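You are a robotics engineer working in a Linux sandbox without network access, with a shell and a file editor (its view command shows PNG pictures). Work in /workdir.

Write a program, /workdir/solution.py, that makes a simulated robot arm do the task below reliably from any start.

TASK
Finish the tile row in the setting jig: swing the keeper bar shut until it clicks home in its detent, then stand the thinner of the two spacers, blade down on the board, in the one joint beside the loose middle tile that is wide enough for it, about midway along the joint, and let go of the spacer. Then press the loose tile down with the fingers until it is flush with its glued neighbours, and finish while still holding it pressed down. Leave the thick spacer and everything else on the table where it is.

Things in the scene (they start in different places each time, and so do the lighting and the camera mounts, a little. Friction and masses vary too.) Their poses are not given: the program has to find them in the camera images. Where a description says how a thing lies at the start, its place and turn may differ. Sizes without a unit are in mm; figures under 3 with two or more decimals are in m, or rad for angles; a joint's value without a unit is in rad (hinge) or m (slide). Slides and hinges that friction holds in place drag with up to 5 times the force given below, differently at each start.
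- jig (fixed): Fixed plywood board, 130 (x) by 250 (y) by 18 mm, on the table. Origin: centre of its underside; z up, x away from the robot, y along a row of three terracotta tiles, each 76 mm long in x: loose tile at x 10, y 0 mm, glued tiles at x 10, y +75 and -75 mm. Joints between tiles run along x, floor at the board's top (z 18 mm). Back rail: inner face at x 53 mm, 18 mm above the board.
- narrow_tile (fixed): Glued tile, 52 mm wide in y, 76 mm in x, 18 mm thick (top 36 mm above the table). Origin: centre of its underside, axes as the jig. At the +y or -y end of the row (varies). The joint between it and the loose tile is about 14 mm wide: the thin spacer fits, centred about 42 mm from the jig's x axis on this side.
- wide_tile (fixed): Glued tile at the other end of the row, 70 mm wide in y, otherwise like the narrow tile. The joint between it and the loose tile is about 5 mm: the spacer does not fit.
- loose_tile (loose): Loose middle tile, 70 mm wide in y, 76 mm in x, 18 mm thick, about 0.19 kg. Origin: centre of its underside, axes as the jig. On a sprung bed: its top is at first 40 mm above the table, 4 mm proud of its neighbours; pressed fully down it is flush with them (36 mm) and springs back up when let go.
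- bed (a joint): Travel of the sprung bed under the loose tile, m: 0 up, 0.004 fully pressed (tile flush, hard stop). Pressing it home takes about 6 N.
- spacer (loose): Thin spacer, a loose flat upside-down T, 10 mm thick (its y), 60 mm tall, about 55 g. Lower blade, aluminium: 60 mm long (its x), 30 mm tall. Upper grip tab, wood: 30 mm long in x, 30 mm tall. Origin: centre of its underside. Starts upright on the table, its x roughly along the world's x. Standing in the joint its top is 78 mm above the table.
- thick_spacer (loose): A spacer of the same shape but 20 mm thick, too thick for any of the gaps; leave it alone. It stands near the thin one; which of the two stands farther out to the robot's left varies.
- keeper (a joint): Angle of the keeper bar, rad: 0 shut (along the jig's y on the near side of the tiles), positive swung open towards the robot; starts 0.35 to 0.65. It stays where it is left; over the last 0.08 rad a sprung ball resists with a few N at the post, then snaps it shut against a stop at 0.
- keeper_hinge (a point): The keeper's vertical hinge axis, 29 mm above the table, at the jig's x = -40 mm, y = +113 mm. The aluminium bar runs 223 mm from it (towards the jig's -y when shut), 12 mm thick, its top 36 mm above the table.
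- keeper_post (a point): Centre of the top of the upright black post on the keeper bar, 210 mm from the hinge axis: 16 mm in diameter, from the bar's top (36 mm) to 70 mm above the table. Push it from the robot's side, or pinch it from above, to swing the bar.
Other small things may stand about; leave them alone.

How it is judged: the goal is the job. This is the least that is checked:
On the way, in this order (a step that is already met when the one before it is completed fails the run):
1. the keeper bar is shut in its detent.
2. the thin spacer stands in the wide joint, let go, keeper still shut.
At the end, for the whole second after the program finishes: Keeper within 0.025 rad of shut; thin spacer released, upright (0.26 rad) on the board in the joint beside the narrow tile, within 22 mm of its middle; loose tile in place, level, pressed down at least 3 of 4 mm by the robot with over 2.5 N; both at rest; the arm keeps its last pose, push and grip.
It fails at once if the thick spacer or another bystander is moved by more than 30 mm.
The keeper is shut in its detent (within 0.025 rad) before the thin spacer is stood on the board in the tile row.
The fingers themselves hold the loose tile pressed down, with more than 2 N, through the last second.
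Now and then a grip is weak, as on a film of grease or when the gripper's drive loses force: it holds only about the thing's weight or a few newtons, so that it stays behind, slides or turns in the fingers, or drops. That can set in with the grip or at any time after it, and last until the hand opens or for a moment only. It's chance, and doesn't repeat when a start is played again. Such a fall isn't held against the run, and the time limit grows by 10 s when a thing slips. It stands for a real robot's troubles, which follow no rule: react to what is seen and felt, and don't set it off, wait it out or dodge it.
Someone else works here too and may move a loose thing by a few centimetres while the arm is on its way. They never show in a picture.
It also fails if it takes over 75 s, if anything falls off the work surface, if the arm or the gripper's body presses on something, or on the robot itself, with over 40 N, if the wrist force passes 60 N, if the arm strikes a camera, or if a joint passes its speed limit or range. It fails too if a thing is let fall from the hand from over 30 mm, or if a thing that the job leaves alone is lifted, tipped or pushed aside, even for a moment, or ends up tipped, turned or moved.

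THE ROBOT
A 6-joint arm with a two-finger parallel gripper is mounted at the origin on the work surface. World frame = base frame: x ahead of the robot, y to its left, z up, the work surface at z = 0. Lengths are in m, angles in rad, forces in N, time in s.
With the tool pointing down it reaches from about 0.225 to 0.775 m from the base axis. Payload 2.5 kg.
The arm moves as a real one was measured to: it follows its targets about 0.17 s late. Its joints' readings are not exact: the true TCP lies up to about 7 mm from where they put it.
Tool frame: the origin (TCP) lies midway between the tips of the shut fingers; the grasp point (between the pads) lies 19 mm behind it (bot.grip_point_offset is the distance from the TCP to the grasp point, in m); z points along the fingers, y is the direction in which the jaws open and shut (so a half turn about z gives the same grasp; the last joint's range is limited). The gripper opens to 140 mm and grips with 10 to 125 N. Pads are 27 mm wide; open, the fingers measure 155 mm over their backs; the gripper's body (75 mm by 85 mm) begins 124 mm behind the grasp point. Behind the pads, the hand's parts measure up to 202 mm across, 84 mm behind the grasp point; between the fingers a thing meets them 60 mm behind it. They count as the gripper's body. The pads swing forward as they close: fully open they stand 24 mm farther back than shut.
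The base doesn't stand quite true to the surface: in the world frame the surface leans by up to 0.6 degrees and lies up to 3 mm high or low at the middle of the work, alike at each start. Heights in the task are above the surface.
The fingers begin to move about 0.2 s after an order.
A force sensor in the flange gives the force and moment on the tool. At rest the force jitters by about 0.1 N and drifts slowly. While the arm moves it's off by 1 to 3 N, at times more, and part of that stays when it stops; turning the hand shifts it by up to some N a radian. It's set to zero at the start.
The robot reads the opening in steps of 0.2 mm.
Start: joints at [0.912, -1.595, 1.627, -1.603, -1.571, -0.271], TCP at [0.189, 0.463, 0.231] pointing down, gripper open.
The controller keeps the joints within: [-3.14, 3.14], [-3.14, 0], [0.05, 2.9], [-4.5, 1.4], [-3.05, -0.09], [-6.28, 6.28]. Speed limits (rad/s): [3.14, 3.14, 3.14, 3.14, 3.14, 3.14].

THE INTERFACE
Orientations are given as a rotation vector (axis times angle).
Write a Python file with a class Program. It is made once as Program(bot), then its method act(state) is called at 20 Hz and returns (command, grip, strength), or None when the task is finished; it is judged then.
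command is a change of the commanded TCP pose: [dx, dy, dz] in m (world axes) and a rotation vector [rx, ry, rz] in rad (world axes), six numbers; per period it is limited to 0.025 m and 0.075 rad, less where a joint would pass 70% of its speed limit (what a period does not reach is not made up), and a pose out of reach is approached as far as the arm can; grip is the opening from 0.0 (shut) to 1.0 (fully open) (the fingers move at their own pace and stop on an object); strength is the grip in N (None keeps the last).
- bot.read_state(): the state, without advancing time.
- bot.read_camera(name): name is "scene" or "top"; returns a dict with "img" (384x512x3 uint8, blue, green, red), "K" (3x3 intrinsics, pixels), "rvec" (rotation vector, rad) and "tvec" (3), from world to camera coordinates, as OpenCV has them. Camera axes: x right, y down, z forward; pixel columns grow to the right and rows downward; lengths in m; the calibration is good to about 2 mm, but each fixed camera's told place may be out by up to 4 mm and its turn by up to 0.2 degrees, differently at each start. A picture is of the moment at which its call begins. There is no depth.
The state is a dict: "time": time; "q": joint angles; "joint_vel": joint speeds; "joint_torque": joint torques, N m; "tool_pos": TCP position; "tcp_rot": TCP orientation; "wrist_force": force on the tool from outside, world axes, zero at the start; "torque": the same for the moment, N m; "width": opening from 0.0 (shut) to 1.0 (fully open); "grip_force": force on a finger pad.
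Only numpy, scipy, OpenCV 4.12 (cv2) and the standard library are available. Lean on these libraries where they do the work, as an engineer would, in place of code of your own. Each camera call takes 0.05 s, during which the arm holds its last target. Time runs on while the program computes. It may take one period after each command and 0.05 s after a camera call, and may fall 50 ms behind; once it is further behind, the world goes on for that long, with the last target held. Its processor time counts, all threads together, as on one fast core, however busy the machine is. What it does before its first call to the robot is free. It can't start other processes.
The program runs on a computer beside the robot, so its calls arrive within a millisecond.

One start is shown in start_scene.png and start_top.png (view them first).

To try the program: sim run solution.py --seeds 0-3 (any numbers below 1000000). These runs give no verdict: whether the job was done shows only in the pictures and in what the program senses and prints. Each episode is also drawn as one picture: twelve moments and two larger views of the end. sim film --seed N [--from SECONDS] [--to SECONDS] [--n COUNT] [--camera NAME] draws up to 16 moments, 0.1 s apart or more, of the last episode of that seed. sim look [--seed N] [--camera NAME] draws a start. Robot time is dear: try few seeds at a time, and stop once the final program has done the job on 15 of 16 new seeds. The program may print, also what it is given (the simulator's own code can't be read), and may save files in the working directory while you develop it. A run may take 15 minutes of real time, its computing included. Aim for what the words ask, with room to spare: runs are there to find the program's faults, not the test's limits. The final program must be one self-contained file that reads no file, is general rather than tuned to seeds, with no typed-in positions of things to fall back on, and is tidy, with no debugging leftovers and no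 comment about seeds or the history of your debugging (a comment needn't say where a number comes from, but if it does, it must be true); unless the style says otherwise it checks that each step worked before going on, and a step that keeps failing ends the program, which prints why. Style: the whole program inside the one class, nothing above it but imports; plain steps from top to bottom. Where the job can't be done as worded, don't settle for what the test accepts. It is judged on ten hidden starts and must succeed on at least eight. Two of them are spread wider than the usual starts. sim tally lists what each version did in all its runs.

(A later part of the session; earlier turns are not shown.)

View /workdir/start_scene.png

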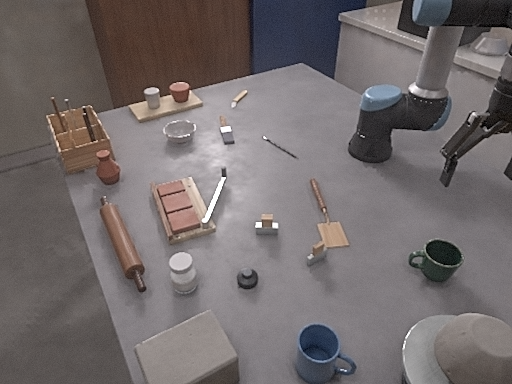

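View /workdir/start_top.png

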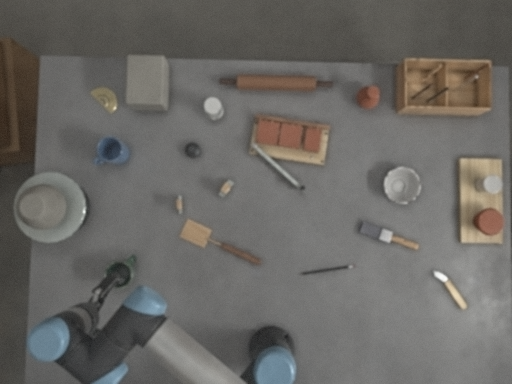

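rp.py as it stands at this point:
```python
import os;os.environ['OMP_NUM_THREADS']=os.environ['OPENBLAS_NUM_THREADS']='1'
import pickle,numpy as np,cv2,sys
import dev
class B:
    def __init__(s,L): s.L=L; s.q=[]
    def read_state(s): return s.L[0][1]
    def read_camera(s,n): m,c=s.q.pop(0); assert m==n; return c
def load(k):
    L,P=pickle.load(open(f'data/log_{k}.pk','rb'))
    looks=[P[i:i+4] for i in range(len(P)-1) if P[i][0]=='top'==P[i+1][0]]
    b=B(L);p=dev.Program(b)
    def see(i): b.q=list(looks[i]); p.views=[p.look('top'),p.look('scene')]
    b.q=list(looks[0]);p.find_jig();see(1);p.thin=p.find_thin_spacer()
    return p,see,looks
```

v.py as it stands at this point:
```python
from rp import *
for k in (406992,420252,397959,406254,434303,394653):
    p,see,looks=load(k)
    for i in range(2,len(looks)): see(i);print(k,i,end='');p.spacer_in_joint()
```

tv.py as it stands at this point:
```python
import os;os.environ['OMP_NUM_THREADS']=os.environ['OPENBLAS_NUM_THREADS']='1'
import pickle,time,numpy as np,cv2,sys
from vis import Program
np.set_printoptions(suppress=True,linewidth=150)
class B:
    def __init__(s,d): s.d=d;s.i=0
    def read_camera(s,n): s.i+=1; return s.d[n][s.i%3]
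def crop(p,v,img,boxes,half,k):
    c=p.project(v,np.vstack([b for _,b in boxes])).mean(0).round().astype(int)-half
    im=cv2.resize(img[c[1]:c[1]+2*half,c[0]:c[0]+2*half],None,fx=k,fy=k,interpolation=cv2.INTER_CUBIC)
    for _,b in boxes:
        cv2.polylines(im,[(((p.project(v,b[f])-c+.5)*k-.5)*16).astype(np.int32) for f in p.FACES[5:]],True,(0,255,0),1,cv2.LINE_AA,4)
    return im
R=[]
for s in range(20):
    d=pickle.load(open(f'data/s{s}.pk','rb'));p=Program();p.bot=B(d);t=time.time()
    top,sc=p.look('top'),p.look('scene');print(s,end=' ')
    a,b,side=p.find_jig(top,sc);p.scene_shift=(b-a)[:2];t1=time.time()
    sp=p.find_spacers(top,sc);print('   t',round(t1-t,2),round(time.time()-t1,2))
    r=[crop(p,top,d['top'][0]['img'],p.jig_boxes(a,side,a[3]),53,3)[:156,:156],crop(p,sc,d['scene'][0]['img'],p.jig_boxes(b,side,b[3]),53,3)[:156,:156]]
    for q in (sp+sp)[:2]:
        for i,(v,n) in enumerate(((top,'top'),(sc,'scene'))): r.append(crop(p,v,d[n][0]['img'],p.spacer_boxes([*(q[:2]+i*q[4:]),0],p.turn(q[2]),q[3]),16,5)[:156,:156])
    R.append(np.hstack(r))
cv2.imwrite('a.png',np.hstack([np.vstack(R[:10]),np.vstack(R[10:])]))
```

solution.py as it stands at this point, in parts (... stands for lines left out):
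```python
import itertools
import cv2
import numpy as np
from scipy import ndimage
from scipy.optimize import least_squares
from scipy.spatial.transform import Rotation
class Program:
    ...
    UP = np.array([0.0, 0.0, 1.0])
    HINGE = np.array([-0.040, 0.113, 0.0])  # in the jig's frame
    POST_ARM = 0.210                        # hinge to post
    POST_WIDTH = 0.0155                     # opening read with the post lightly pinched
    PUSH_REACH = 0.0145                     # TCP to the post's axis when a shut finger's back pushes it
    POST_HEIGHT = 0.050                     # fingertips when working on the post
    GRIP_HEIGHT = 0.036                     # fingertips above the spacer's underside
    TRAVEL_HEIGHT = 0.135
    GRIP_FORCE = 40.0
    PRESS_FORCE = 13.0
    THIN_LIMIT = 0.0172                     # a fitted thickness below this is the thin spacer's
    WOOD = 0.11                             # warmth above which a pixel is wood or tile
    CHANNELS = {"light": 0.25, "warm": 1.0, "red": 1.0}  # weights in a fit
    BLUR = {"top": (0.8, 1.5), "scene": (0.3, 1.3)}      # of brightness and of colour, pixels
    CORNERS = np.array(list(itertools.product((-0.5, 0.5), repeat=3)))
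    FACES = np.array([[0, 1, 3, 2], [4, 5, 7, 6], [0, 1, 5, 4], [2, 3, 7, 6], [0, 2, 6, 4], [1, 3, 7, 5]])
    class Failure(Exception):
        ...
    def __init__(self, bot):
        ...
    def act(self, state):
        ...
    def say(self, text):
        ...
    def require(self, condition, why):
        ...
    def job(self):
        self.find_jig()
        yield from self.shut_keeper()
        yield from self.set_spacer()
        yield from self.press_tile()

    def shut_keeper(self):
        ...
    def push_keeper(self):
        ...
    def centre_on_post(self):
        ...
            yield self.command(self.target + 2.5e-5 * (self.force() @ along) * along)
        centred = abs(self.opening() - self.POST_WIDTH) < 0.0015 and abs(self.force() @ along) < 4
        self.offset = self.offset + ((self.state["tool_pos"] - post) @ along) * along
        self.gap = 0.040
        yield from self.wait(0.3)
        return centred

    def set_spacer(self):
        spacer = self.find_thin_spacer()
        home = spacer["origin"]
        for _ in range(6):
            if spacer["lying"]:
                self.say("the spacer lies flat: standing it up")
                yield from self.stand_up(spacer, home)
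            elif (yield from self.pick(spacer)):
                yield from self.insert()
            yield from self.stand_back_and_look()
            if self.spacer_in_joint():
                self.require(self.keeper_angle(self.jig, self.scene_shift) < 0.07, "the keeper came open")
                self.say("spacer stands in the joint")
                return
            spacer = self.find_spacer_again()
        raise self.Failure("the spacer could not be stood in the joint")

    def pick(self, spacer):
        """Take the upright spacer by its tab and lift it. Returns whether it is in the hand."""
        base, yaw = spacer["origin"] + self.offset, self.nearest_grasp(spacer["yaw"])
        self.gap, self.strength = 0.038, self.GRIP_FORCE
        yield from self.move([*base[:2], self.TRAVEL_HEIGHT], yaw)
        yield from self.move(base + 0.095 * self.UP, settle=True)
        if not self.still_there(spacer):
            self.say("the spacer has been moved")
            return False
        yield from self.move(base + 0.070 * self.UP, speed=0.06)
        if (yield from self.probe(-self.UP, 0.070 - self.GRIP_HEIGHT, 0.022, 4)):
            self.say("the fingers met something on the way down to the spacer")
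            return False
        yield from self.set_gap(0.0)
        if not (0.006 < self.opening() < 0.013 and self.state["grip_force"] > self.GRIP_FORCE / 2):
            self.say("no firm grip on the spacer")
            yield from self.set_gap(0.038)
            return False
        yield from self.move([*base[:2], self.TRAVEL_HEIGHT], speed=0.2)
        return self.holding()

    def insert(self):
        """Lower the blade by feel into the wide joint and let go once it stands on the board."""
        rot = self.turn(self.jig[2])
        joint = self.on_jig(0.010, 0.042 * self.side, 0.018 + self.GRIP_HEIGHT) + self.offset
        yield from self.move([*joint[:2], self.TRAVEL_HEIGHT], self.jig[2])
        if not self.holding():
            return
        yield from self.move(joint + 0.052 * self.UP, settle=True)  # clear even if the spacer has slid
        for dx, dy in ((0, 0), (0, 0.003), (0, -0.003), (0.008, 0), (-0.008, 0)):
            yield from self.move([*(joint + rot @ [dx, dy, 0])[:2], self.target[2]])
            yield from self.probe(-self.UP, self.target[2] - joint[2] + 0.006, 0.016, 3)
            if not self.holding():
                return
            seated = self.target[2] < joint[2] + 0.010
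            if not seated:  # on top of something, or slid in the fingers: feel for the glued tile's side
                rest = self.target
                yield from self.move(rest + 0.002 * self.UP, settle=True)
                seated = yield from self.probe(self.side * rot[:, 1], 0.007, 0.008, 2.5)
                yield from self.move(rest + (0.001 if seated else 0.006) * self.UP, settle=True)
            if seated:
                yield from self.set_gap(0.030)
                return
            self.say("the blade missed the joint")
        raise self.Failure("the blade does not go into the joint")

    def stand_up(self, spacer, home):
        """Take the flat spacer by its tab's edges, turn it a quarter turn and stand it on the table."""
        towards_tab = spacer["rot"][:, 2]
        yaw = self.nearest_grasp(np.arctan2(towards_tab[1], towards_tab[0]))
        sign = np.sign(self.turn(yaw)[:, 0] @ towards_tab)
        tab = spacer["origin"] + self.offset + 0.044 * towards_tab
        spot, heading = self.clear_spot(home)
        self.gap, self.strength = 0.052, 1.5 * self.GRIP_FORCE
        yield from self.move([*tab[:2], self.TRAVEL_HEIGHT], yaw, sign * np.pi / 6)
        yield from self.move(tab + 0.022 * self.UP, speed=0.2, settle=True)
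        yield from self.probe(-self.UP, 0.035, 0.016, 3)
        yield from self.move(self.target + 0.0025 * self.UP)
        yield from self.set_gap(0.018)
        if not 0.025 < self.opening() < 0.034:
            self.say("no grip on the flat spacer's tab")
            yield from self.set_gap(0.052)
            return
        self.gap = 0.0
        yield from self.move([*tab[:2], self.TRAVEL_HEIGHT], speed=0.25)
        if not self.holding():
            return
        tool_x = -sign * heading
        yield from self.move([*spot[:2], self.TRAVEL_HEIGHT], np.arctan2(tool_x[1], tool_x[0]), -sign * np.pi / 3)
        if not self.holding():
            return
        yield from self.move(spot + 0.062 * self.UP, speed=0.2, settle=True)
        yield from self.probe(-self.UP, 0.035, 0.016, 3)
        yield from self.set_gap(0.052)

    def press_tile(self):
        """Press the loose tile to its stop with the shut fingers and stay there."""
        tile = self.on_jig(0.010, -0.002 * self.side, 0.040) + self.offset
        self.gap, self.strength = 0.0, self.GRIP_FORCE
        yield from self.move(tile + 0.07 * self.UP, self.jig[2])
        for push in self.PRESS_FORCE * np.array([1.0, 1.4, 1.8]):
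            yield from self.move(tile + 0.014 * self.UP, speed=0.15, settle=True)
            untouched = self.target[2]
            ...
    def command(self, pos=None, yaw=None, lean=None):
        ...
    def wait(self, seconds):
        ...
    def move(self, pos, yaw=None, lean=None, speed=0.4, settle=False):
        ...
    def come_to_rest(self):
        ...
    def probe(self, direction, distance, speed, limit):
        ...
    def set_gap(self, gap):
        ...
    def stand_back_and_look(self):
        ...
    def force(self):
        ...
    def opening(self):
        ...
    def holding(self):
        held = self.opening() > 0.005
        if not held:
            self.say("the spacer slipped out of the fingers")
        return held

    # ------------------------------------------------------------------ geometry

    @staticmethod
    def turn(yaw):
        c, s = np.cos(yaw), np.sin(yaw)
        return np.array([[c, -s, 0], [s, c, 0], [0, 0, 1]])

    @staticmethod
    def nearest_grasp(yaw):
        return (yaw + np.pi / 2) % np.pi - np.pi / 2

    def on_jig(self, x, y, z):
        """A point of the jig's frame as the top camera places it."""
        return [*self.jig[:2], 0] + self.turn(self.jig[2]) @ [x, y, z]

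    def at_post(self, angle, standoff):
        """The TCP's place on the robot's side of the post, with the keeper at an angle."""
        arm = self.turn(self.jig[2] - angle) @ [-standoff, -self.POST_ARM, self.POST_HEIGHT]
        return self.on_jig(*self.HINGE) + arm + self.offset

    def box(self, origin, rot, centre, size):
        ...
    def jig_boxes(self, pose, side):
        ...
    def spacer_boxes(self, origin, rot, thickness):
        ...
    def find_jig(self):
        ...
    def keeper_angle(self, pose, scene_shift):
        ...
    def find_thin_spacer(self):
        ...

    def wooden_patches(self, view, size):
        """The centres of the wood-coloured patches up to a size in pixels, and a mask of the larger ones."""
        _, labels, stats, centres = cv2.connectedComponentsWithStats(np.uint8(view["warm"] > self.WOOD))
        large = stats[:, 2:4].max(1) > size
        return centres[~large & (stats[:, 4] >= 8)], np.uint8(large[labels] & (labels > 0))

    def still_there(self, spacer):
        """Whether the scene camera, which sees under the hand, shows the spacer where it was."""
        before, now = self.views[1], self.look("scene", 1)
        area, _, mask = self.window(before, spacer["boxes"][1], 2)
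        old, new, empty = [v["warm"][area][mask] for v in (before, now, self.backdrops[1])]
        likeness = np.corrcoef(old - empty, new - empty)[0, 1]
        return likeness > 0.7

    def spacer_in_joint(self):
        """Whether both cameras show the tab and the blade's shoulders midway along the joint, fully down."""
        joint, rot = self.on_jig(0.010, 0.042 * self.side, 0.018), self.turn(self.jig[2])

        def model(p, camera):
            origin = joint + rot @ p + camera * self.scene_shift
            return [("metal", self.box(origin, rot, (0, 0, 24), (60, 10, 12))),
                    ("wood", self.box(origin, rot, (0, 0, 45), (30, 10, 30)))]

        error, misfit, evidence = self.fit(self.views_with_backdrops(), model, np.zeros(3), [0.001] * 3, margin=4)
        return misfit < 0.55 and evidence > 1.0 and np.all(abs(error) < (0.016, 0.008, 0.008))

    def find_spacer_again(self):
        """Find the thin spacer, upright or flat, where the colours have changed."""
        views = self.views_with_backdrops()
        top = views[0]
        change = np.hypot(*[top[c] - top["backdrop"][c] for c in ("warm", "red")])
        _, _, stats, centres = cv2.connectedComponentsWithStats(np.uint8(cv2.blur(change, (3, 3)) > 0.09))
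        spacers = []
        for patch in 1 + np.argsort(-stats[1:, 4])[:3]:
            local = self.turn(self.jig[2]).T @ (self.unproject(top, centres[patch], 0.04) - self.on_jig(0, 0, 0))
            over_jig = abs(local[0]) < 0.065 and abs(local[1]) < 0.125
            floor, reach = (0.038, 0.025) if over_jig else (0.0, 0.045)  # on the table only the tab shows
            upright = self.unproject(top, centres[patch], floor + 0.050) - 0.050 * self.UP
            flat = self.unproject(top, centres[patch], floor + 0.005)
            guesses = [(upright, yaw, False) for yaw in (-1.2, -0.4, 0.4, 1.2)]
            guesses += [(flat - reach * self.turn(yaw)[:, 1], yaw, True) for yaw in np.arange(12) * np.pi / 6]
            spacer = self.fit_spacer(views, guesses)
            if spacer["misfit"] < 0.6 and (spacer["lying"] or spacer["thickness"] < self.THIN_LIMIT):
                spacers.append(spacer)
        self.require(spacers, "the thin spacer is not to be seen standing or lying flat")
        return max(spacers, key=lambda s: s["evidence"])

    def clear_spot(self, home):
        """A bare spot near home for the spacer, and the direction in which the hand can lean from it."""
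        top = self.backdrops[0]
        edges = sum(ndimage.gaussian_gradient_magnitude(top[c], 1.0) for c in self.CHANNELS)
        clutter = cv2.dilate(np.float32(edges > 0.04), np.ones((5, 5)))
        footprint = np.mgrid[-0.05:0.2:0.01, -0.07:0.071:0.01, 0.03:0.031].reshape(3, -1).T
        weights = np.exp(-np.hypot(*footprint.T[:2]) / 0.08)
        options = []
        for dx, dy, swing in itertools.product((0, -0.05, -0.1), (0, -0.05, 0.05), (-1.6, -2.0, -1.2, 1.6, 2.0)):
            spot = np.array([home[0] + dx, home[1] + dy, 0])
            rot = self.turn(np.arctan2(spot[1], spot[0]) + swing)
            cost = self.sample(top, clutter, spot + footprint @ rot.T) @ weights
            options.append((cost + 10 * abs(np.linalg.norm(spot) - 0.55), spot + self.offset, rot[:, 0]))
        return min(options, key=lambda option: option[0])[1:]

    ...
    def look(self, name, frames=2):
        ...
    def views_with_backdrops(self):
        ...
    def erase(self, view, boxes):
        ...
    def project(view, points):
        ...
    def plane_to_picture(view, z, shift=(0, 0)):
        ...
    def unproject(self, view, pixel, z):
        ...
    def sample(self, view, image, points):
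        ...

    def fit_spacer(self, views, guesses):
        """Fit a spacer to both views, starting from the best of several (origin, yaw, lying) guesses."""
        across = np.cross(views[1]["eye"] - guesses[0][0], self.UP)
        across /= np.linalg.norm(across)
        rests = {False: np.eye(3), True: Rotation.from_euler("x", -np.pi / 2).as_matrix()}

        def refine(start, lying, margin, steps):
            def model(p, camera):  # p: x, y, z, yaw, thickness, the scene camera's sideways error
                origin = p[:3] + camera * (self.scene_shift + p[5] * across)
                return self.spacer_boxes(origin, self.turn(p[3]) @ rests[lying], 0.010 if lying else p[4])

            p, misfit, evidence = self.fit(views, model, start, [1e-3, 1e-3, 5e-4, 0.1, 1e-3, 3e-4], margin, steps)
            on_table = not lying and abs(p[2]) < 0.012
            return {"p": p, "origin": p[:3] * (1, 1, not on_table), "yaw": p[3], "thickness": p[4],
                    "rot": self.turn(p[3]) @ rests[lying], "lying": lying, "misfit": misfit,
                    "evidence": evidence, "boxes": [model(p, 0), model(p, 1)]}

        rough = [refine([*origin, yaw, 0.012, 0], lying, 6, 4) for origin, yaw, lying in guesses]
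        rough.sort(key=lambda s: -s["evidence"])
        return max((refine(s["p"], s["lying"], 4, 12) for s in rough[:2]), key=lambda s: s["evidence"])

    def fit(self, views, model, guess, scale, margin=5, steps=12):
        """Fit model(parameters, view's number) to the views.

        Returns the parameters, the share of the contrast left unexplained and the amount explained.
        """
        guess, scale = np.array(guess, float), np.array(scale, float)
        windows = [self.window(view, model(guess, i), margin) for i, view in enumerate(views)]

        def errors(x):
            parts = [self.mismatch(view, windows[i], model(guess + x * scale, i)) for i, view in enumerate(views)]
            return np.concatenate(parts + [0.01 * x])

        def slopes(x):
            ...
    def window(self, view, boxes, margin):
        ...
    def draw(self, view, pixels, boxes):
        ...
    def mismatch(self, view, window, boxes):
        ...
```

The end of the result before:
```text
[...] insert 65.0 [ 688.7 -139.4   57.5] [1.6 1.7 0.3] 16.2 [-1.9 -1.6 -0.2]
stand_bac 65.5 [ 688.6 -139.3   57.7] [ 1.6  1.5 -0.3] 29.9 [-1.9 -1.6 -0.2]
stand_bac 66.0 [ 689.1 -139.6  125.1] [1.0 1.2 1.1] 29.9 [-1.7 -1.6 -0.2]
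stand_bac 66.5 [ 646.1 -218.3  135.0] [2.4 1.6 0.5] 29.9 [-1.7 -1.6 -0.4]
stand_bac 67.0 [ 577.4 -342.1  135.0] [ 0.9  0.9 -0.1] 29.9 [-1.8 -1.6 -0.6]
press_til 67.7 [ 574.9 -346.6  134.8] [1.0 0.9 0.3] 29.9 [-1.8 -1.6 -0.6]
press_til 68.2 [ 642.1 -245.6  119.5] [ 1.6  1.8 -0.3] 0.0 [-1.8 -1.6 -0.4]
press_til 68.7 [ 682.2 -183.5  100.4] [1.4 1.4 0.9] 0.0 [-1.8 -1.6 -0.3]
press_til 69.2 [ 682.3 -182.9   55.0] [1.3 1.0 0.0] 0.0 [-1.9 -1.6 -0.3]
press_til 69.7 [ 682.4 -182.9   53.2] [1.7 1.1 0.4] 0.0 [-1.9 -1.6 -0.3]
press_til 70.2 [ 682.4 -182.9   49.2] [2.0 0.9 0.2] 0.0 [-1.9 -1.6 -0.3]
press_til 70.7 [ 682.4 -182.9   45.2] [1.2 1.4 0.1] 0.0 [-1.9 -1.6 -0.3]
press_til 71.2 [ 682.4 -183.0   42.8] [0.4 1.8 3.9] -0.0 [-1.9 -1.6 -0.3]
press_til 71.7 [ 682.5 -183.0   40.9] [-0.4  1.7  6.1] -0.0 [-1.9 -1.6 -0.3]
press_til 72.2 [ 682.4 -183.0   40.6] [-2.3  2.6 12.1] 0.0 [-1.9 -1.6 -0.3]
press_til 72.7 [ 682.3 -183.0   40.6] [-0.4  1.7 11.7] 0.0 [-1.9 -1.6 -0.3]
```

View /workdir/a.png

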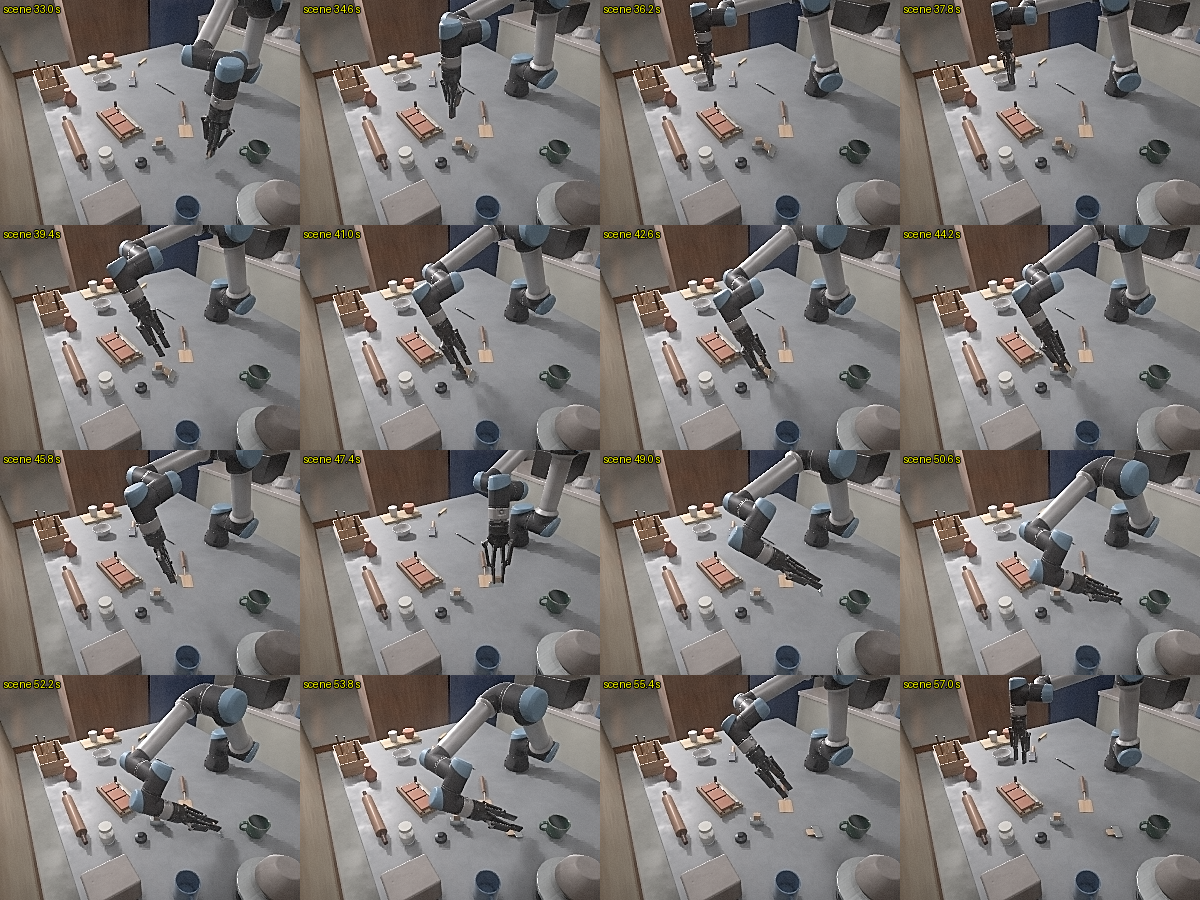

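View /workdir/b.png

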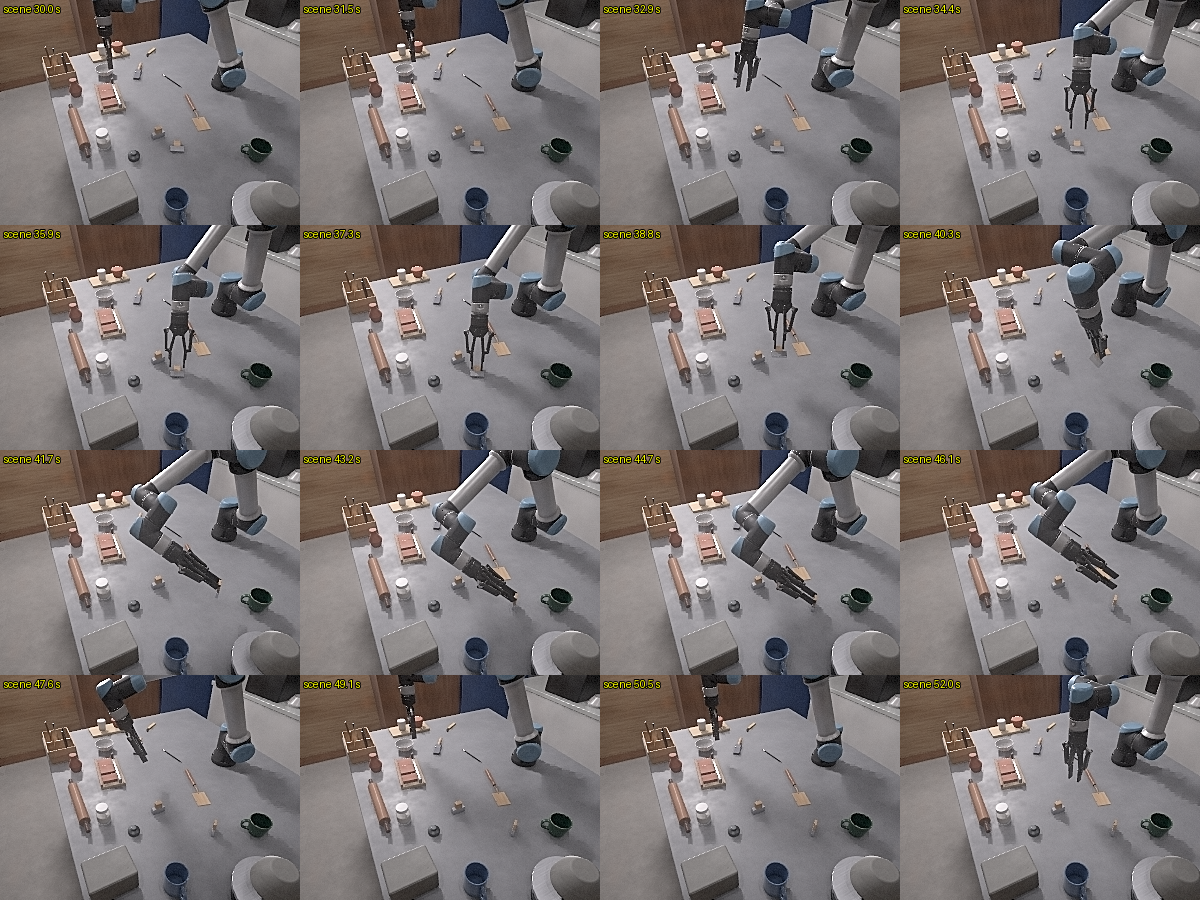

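```bash
cd /workdir; python3 - <<'E'
t=open('solution.py').read()
def rep(a,b):
    global t
    assert t.count(a)==1,(t.count(a),a); t=t.replace(a,b)
def sub(a,b,new):
    global t
    t=t[:t.index("    def "+a)]+new+"\n"+t[t.index("    def "+b):]
sub("set_spacer","press_tile",'''    def set_spacer(self):
        spacer = home = self.find_thin_spacer()
        for _ in range(5):
            if spacer["lying"]:
                self.say("the spacer has fallen over: standing it up")
                spacer = yield from self.stand_up(spacer, home)
            seated = spacer is not None and (yield from self.pick(spacer)) and (yield from self.insert())
            yield from self.stand_back_and_look()
            if self.spacer_in_joint(seated):
                self.require(self.keeper_angle(self.jig, self.scene_shift) < 0.07, "the keeper came open")
                self.say("spacer stands in the joint")
                return
            spacer = self.find_spacer_again()
        raise self.Failure("the spacer could not be stood in the joint")

    def pick(self, spacer):
        """Take the upright spacer by its tab and lift it. Returns whether it is in the hand."""
        base = spacer["origin"] + self.offset
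        self.gap, self.strength = 0.038, self.GRIP_FORCE
        yield from self.move(base + 0.120 * self.UP, self.nearest_grasp(spacer["yaw"]), 0.0, settle=True)
        seen = self.find_spacer_under_hand(spacer)
        if seen is None:
            self.say("the spacer is not under the hand")
            return False
        base = seen[0] + self.offset
        yield from self.move(base + 0.072 * self.UP, self.yaw + self.nearest_grasp(seen[1] - self.yaw), settle=True)
        if (yield from self.probe(-self.UP, 0.072 - self.GRIP_HEIGHT, 0.024, 4)):
            self.say("the fingers met something on the way down to the spacer")
            return False
        yield from self.set_gap(0.0)
        if not (0.006 < self.opening() < 0.013 and self.state["grip_force"] > self.GRIP_FORCE / 2):
            self.say("no firm grip on the spacer")
            yield from self.set_gap(0.038)
            return False
        yield from self.move([*base[:2], self.TRAVEL_HEIGHT], speed=0.2)
        return self.holding()

    def insert(self):
        """Lower the blade into the wide joint by feel. Returns whether it was let go there."""
        rot = self.turn(self.jig[2])
        joint = self.on_jig(0.010, 0.042 * self.side, 0.018 + self.GRIP_HEIGHT) + self.offset
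        yield from self.move([*joint[:2], self.TRAVEL_HEIGHT], self.jig[2])
        if not self.holding():
            return False
        yield from self.move(joint + 0.052 * self.UP, settle=True)  # clear even if the spacer has slid
        for dx, dy in ((0, 0), (0, 0.003), (0, -0.003), (0.008, 0), (-0.008, 0)):
            yield from self.move([*(joint + rot @ [dx, dy, 0])[:2], self.target[2]])
            yield from self.probe(-self.UP, self.target[2] - joint[2] + 0.006, 0.018, 3)
            if not self.holding():
                return False
            seated = self.target[2] < joint[2] + 0.010
            if not seated:  # on top of something, or slid in the fingers: feel for the glued tile's side
                rest = self.target
                yield from self.move(rest + 0.002 * self.UP, settle=True)
                seated = yield from self.probe(self.side * rot[:, 1], 0.007, 0.008, 2.5)
                yield from self.move(rest + (0.001 if seated else 0.006) * self.UP, settle=True)
            if seated:
                yield from self.set_gap(0.030)
                return True
            self.say("the blade missed the joint")
        raise self.Failure("the blade does not go into the joint")

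    def stand_up(self, spacer, home):
        """Take the lying spacer by its tab's edges and stand it on the table. Returns it, or None."""
        towards_tab = spacer["rot"][:, 2]
        yaw = self.nearest_grasp(np.arctan2(towards_tab[1], towards_tab[0]))
        sign = np.sign(self.turn(yaw)[:, 0] @ towards_tab)
        tab = spacer["origin"] + self.offset + 0.044 * towards_tab
        self.gap, self.strength = 0.052, 1.5 * self.GRIP_FORCE
        yield from self.move([*tab[:2], self.TRAVEL_HEIGHT], yaw, sign * np.pi / 6)
        yield from self.move(tab + 0.022 * self.UP, speed=0.2, settle=True)
        touched = yield from self.probe(-self.UP, 0.032, 0.018, 3)
        yield from self.move(self.target + 0.003 * self.UP if touched else tab)
        yield from self.set_gap(0.018)
        if not 0.022 < self.opening() < 0.034:
            self.say("no grip on the lying spacer's tab")
            yield from self.set_gap(0.052)
            return None
        self.gap = 0.0
        yield from self.move([*tab[:2], self.TRAVEL_HEIGHT], speed=0.25)
        if not self.holding():
            return None
        spot, heading = self.clear_spot(home["origin"])
        yaw = np.arctan2(-sign * heading[1], -sign * heading[0])
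        place = spot + self.offset
        yield from self.move(place + self.TRAVEL_HEIGHT * self.UP, yaw, self.lean - sign * np.arccos(towards_tab[2]))
        if not self.holding():
            return None
        yield from self.move(place + 0.062 * self.UP, speed=0.2, settle=True)
        yield from self.probe(-self.UP, 0.035, 0.018, 3)
        self.gap = self.opening()
        yield from self.set_gap(0.052)
        yield from self.move(place + 0.120 * self.UP)
        return dict(home, origin=spot, yaw=yaw + np.pi / 2)
''')
sub("still_there","spacer_in_joint",'''    def find_spacer_under_hand(self, spacer):
        """The upright spacer's present origin and yaw, or None. Only the scene camera sees under the hand."""
        scene = dict(self.look("scene"), backdrop=self.backdrops[1])
        origin = spacer["origin"] + spacer["scene_error"]
        tabs = [self.unproject(scene, centre, origin[2] + 0.045) for centre in self.changed_patches(scene)]
        shifts = [(0, 0)] + [(tab - origin)[:2] for tab in tabs if np.linalg.norm((tab - origin)[:2]) < 0.07]

        def model(p, _):
            return self.spacer_boxes(origin + [*p[:2], 0], self.turn(p[2]), p[3])

        scale = [0.001, 0.001, 0.1, 0.001]
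        rough = [self.fit([scene], model, [*shift, spacer["yaw"], 0.011], scale, 6) for shift in shifts[:3]]
        p, misfit, evidence = self.fit([scene], model, max(rough, key=lambda fit: fit[2])[0], scale, 4)
        if misfit < 0.45 and evidence > 1.0 and 0.006 < p[3] < self.THIN_LIMIT:
            return spacer["origin"] + [*p[:2], 0], p[2]
        if misfit < 0.8 and np.hypot(*p[:2]) < 0.005:  # poor contrast, but it has not moved
            return spacer["origin"], spacer["yaw"]
        return None
''')
rep("def spacer_in_joint(self):","def spacer_in_joint(self, felt_seated):")
rep("        return misfit < 0.55 and evidence > 1.0 and np.all(","        return misfit < (0.8 if felt_seated else 0.55) and evidence > 0.5 and np.all(")
rep('''        change = np.hypot(*[top[c] - top["backdrop"][c] for c in ("warm", "red")])
        _, _, stats, centres = cv2.connectedComponentsWithStats(np.uint8(cv2.blur(change, (3, 3)) > 0.09))
''','')
rep("for patch in 1 + np.argsort(-stats[1:, 4])[:3]:","for centre in self.changed_patches(top)[:3]:")
t=t.replace("centres[patch]","centre")
rep('''    def clear_spot(''','''    @staticmethod
    def changed_patches(view):
        """The centres of the patches whose colour differs from the backdrop, largest first."""
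        change = np.hypot(*[view[c] - view["backdrop"][c] for c in ("warm", "red")])
        _, _, stats, centres = cv2.connectedComponentsWithStats(np.uint8(cv2.blur(change, (3, 3)) > 0.09))
        return centres[1 + np.argsort(-stats[1:, 4])]

    def clear_spot(''')
rep("spot + self.offset, rot[:, 0]))","spot, rot[:, 0]))")
rep('''if spacer["misfit"] < 0.6 and (spacer["lying"] or spacer["thickness"] < self.THIN_LIMIT):''','''if spacer["misfit"] < 0.6 and spacer["evidence"] > 2.0 and spacer["thickness"] < self.THIN_LIMIT:''')
rep("upright or flat, where","standing or lying, where")
rep("standing or lying flat","standing or lying")
a=t.index("        rests = {False");b=t.index("        rough.sort(")
t=t[:a]+'''
        def refine(start, lying, margin, steps):
            # p: x, y, z, yaw, pitch if lying or else thickness, the scene camera's sideways error
            def shape(p):
                if lying:
                    return Rotation.from_euler("ZX", [p[3], p[4] - np.pi / 2]).as_matrix(), 0.010
                return self.turn(p[3]), p[4]

            def model(p, camera):
                return self.spacer_boxes(p[:3] + camera * (self.scene_shift + p[5] * across), *shape(p))

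            scale = [0.001, 0.001, 0.0005, 0.1, 0.02 if lying else 0.001, 0.0003]
            p, misfit, evidence = self.fit(views, model, start, scale, margin, steps)
            stands_on_table = not lying and abs(p[2]) < 0.012
            origin = np.array([*p[:2], 0 if stands_on_table else p[2]])
            rot, thickness = shape(p)
            return {"p": p, "origin": origin, "yaw": p[3], "rot": rot, "thickness": thickness, "lying": lying,
                    "scene_error": p[:3] + self.scene_shift + p[5] * across - origin,
                    "misfit": misfit, "evidence": evidence, "boxes": [model(p, 0), model(p, 1)]}

        rough = [refine([*origin, yaw, 0 if lying else 0.012, 0], lying, 6, 4) for origin, yaw, lying in guesses]
'''+t[b:]
open('solution.py','w').write(t)
E
cat > mk.sh <<'E'
(sed 's/^        if misfit < 0.45 and ev/        print("   under",(p*[1e3,1e3,57.3,1e3]).round(1),"mis %.2f ev %.2f"%(misfit,evidence))\n&/; s/^        return misfit < (0/        print("   joint",(error*1e3).round(1),"mis %.2f ev %.2f"%(misfit,evidence))\n&/' solution.py; cat devtail.txt $1) > dev.py
E
sh mk.sh; cat > v.py <<'E'
from rp import *
L=pickle.load(open('data/log_406992.pk','rb'))[0]
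for s in range(20):
    d=pickle.load(open(f'data/s{s}.pk','rb'));b=B(L);p=dev.Program(b);print('S',s)
    b.q=[(n,c) for n in ('top','scene','scene') for c in d[n][:2]];p.find_jig();t=p.find_thin_spacer()
    a=s*1.1;t['origin']=t['origin']+[.025*np.cos(a),.025*np.sin(a),0];t['yaw']+=.4
    r=p.find_spacer_under_hand(t);print('   err',((r[0][:2]-t['p'][:2])*1e3).round(1),round(r[1]-t['p'][3],2))
E
python3 v.py | grep -v keeper | tr -d '\n' | sed 's/S /\n/g; s/  */ /g'; echo
(cat drop.txt; echo FRAC=0.6) > t.txt; sh mk.sh t.txt; cp dev.py droptest.py; sim run droptest.py --seeds 12
(cat drop.txt; echo FRAC=0.1) > t.txt; sh mk.sh t.txt; cp dev.py droptest.py; sim run droptest.py --seeds 8
(cat drop.txt; echo FRAC=0.93) > t.txt; sh mk.sh t.txt; cp dev.py droptest.py; sim run droptest.py --seeds 9
```

```text

0 fit 4 [564.9 206.8 0.1 3. 21.5 0.1] mis 0.13 ev 13.73 fit 4 [403.2 373.5 -0.3 -8.9 12.7 0.3] mis 0.11 ev 8.31 under [-25.3 -0.3 -7.8 11.6] mis 0.06 ev 4.64 err [-0.3 -0.3] 0.02
1 fit 4 [593.8 298.2 1.5 19.1 11.2 1.4] mis 0.10 ev 8.39 fit 4 [471.6 392.9 -0.1 39.5 20.3 3.1] mis 0.08 ev 13.08 under [-11.4 -22.3 18.7 10.3] mis 0.07 ev 5.69 err [-0.1 -0. ] -0.01
2 fit 4 [548.5 173.4 1.7 -21.1 21.1 3.6] mis 0.07 ev 18.52 fit 4 [504.7 321.6 1.6 -27.9 12.1 5. ] mis 0.09 ev 14.10 under [ 14.7 -20.2 -26.9 10.6] mis 0.04 ev 8.58 err [-0. -0.] 0.02
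3 fit 4 [584.7 338.9 0.5 22.6 20.3 1.4] mis 0.10 ev 17.45 fit 4 [563.1 149.4 0.8 -48.8 13.2 0.4] mis 0.16 ev 8.61 fit 4 [ 429.8 -390.2 -5.3 64.7 34.4 4. ] mis 0.30 ev 1.63 under [ 24.6 3.6 -46.7 11.6] mis 0.09 ev 5.28 err [-0.1 -0.4] 0.04
4 fit 4 [636.9 143.6 -0.4 -0.7 11.8 -0.5] mis 0.16 ev 8.60 fit 4 [530.7 372.5 1.3 15.2 20. -1.7] mis 0.11 ev 15.89 fit 4 [ 369.3 -350.5 -5.5 -22.2 28.8 0.8] mis 0.18 ev 1.84 under [ 7.5 23.7 -0.5 11. ] mis 0.10 ev 5.13 err [-0.1 -0.1] 0.0
5 fit 4 [510.4 332.5 0.3 9.1 10.3 0.9] mis 0.20 ev 8.48 fit 4 [496.4 236.5 0.1 -2.1 20.4 1.6] mis 0.19 ev 14.72 fit 4 [ 419.5 -380.6 4.4 64.5 26.2 0.2] mis 0.50 ev 0.39 under [-17.7 17.6 8.9 9.8] mis 0.13 ev 5.43 err [ 0. -0.1] -0.0
6 fit 4 [516.4 195.4 -1.1 19.7 20.9 0.8] mis 0.11 ev 12.22 fit 4 [420.5 439.6 -3.3 -0.5 11.9 2. ] mis 0.12 ev 8.77 under [-23.9 -7.9 0.2 11.2] mis 0.07 ev 5.26 err [-0.1 -0.2] 0.01
7 fit 4 [489.9 234.7 -0.3 -14. 21.6 2.2] mis 0.10 ev 16.55 fit 4 [442.1 294.5 -1.2 -5.6 12.5 3.1] mis 0.13 ev 8.78 fit 4 [ 373.7 -312.6 -8.9 -39.7 33.2 -1. ] mis 0.33 ev 1.62 under [ -3.4 -23.9 -6.4 9.6] mis 0.12 ev 3.71 err [0.4 0.8] -0.01
8 fit 4 [561.5 227.5 -0.8 -23. 22. 1.7] mis 0.12 ev 16.20 fit 4 [424.7 398.4 -3.6 12.4 11.4 1.9] mis 0.13 ev 9.18 under [ 20.1 -14.8 13.4 10.4] mis 0.08 ev 4.41 err [-0.2 -0.2] 0.02
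9 fit 4 [523.6 432.3 2.5 29.9 20.1 1.9] mis 0.11 ev 12.34 fit 4 [478.9 259.6 1.2 -25.1 12. 1.5] mis 0.19 ev 8.69 under [ 21.8 10.7 -22.8 12.5] mis 0.16 ev 6.17 err [-0.4 -0.8] 0.04
10 fit 4 [559.8 198.4 -1.5 -1.1 21.6 0.3] mis 0.12 ev 12.60 fit 4 [502.2 452.5 -1.7 -26.6 12.5 -0.1] mis 0.11 ev 11.68 under [ -0.3 24.9 -25.4 11.7] mis 0.07 ev 7.53 err [-0.2 -0.1] 0.02
11 fit 4 [524.8 347.9 -0. -21.1 21.3 1. ] mis 0.09 ev 18.72 fit 4 [472.3 131.7 0.2 5.7 11.9 1. ] mis 0.15 ev 8.68 under [-22.5 11.3 5.8 10.5] mis 0.06 ev 5.25 err [-0.2 0. ] 0.0
12 fit 4 [622.4 313.8 -0.4 -2.9 10.4 0.7] mis 0.16 ev 8.32 fit 4 [596.9 435.4 -0.9 -33.9 20.3 0.7] mis 0.09 ev 17.69 fit 4 [ 428.5 -332.6 -5.6 57.1 28.2 -0.1] mis 0.49 ev 0.28 under [-20.2 -14.8 -3.1 9.6] mis 0.08 ev 5.60 err [-0.1 0. ] -0.0
13 fit 4 [540.2 423.2 0.1 23.4 19.7 2. ] mis 0.12 ev 14.08 fit 4 [470.1 112.2 -0.6 -29.5 14.6 0.7] mis 0.17 ev 9.18 under [ 4. -24.7 -29.3 13.7] mis 0.10 ev 6.08 err [-0. -0.] 0.0
14 fit 4 [626.2 313.2 1.4 10.6 10. 2.6] mis 0.28 ev 5.54 fit 4 [563.9 218.5 -0. 14.8 20.4 2.1] mis 0.27 ev 8.07 under [23.4 -8.7 33.5 9.8] mis 0.66 ev 1.47
seed 12: ran (75.74 s, 1.69 s of it while the program computed)
  peaks (forces smoothed over 0.04 s; joint_speed as a share of its limit): {'wrist_N': 17.28, 'joint_speed': 0.45}
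  printed:
       keeper 0.570
       keeper -0.005
     17.7 s  keeper shut
       fit 4 [622.5 313.7  -0.4  -2.9  10.4   0.6]  mis 0.15 ev 8.82
       fit 4 [596.8 435.4  -1.1 -33.7  20.3   0.7]  mis 0.09 ev 17.67
       under [ 0.  -0.  -3.1  9.6] mis 0.08 ev 6.19
       TEST DROP 25.5167 [0.651 0.193 0.135]
     30.0 s  the spacer slipped out of the fingers
       joint [ -7.9 -12.    2.9] mis 0.21 ev 24.66
       fit 16 [665.9  52.7  49.8 171.  -93.5  -0.5] lying mis 0.06 ev 40.99
     31.9 s  the spacer has fallen over: standing it up
     38.8 s  the spacer slipped out of the fingers
       joint [ -7.5 -11.9   3.7] mis 0.20 ev 24.85
       fit 16 [667.   53.1  49.4 170.6 -80.2  -0.7] lying mis 0.06 ev 40.86
     41.3 s  the spacer has fallen over: standing it up
       under [  6.3  -3.8 228.7   9.6] mis 0.11 ev 2.47
       joint [-0.6 -0.2  0.2] mis 0.21 ev 5.81
       keeper -0.005
     68.9 s  spacer stands in the joint
     74.4 s  tile held down 4.6 mm with 11 N
    key 416939 jig [ 0.661  0.013 -0.132] 1 shift [0.8 0.9 0. ] off-mean [ 2.6 -2.4  0. ]
seed 12 drawn, picture: /workdir/pics/film_32_12.png
1 run
seed 8: ran (38.6 s, 0.6 s of it while the program computed)
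  peaks (forces smoothed over 0.04 s; joint_speed as a share of its limit): {'wrist_N': 19.55, 'joint_speed': 0.41}; upsets: ['spacer was moved 16 mm at 20.2 s']
  printed:
       keeper 0.505
       keeper 0.005
     17.8 s  keeper shut
       fit 4 [561.6 227.4  -0.7 -22.6  21.8   1.5]  mis 0.10 ev 14.33
       fit 4 [424.7 398.8  -3.3  12.5  11.6   2.1]  mis 0.11 ev 7.19
       under [ 8.6 12.6 13.8 10.2] mis 0.12 ev 4.17
       TEST DROP 27.45 [ 0.644 -0.017  0.135]
     30.1 s  the spacer slipped out of the fingers
       joint [12.4  3.   1.1] mis 0.24 ev 7.64
       keeper 0.005
     31.8 s  spacer stands in the joint
     37.3 s  tile held down 4.6 mm with 12 N
    key 428292 jig [ 0.647 -0.024  0.11 ] -1 shift [1.  2.5 0. ] off-mean [2.5 1.2 0. ]
seed 8 drawn, picture: /workdir/pics/film_33_8.png
1 run
seed 9: ran (72.37 s, 3.87 s of it while the program computed)
  peaks (forces smoothed over 0.04 s; joint_speed as a share of its limit): {'wrist_N': 20.15, 'joint_speed': 0.48}; upsets: ['spacer was moved 22 mm at 20.4 s']
  printed:
       keeper 0.575
       keeper -0.010
     18.0 s  keeper shut
       fit 4 [523.5 432.1   2.4  29.   20.1   2. ]  mis 0.09 ev 12.29
       fit 4 [478.8 259.2   0.8 -25.   11.6   1.2]  mis 0.14 ev 7.55
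       under [-18.8 -10.6 -23.7  10.6] mis 0.09 ev 7.87
       TEST DROP 26.2667 [0.467 0.206 0.135]
     27.6 s  the spacer slipped out of the fingers
       joint [ 5.9  0.8 -2. ] mis 3.77 ev -0.68
       fit 16 [506.8 104.8   2.  180.7 211.    2.9] lying mis 0.14 ev 12.33
       fit 16 [ 518.2 -339.9   10.4  156.8 -435.1    5.1] lying mis 0.18 ev 1.18
     28.9 s  the spacer has fallen over: standing it up
       under [ -1.7 -49.7  35.4  43.3] mis 0.42 ev 3.60
     45.0 s  the spacer is not under the hand
       joint [ 5.6 -1.9 -3.8] mis 11.54 ev -0.57
       fit 16 [477.6 310.4   2.7  33.3  11.2   1.7]  mis 0.20 ev 4.06
       under [ -0.1 -49.4  35.4  43.1] mis 0.42 ev 3.69
     52.3 s  the spacer is not under the hand
       joint [ 5.9 -1.7 -3.7] mis 11.34 ev -0.59
       fit 16 [477.6 310.5   2.7  33.3  11.2   1.8]  mis 0.21 ev 4.03
       under [ -0.  -49.3  35.2  43. ] mis 0.43 ev 3.67
     59.5 s  the spacer is not under the hand
       joint [ 5.4 -2.4 -4.3] mis 11.63 ev -0.58
       fit 16 [477.6 310.5   2.7  33.4  11.2   1.8]  mis 0.20 ev 4.06
       under [ -0.1 -49.4  35.3  43. ] mis 0.42 ev 3.68
     66.8 s  the spacer is not under the hand
       joint [ 6.  -1.4 -3.5] mis 12.04 ev -0.58
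       fit 16 [477.6 310.5   2.7  33.3  11.2   1.8]  mis 0.21 ev 4.05
     70.3 s  giving up: the spacer could not be stood in the joint
    key 405376 jig [ 0.539 -0.172  0.106] -1 shift [-5.  7.  0.] off-mean [ 1.  -5.7  0. ]
seed 9 drawn, picture: /workdir/pics/film_34_9.png
1 run
Traceback (most recent call last):
  File "/workdir/v.py", line 7, in <module>
    r=p.find_spacer_under_hand(t);print('   err',((r[0][:2]-t['p'][:2])*1e3).round(1),round(r[1]-t['p'][3],2))
                                                   ~^^^
TypeError: 'NoneType' object is not subscriptable
```

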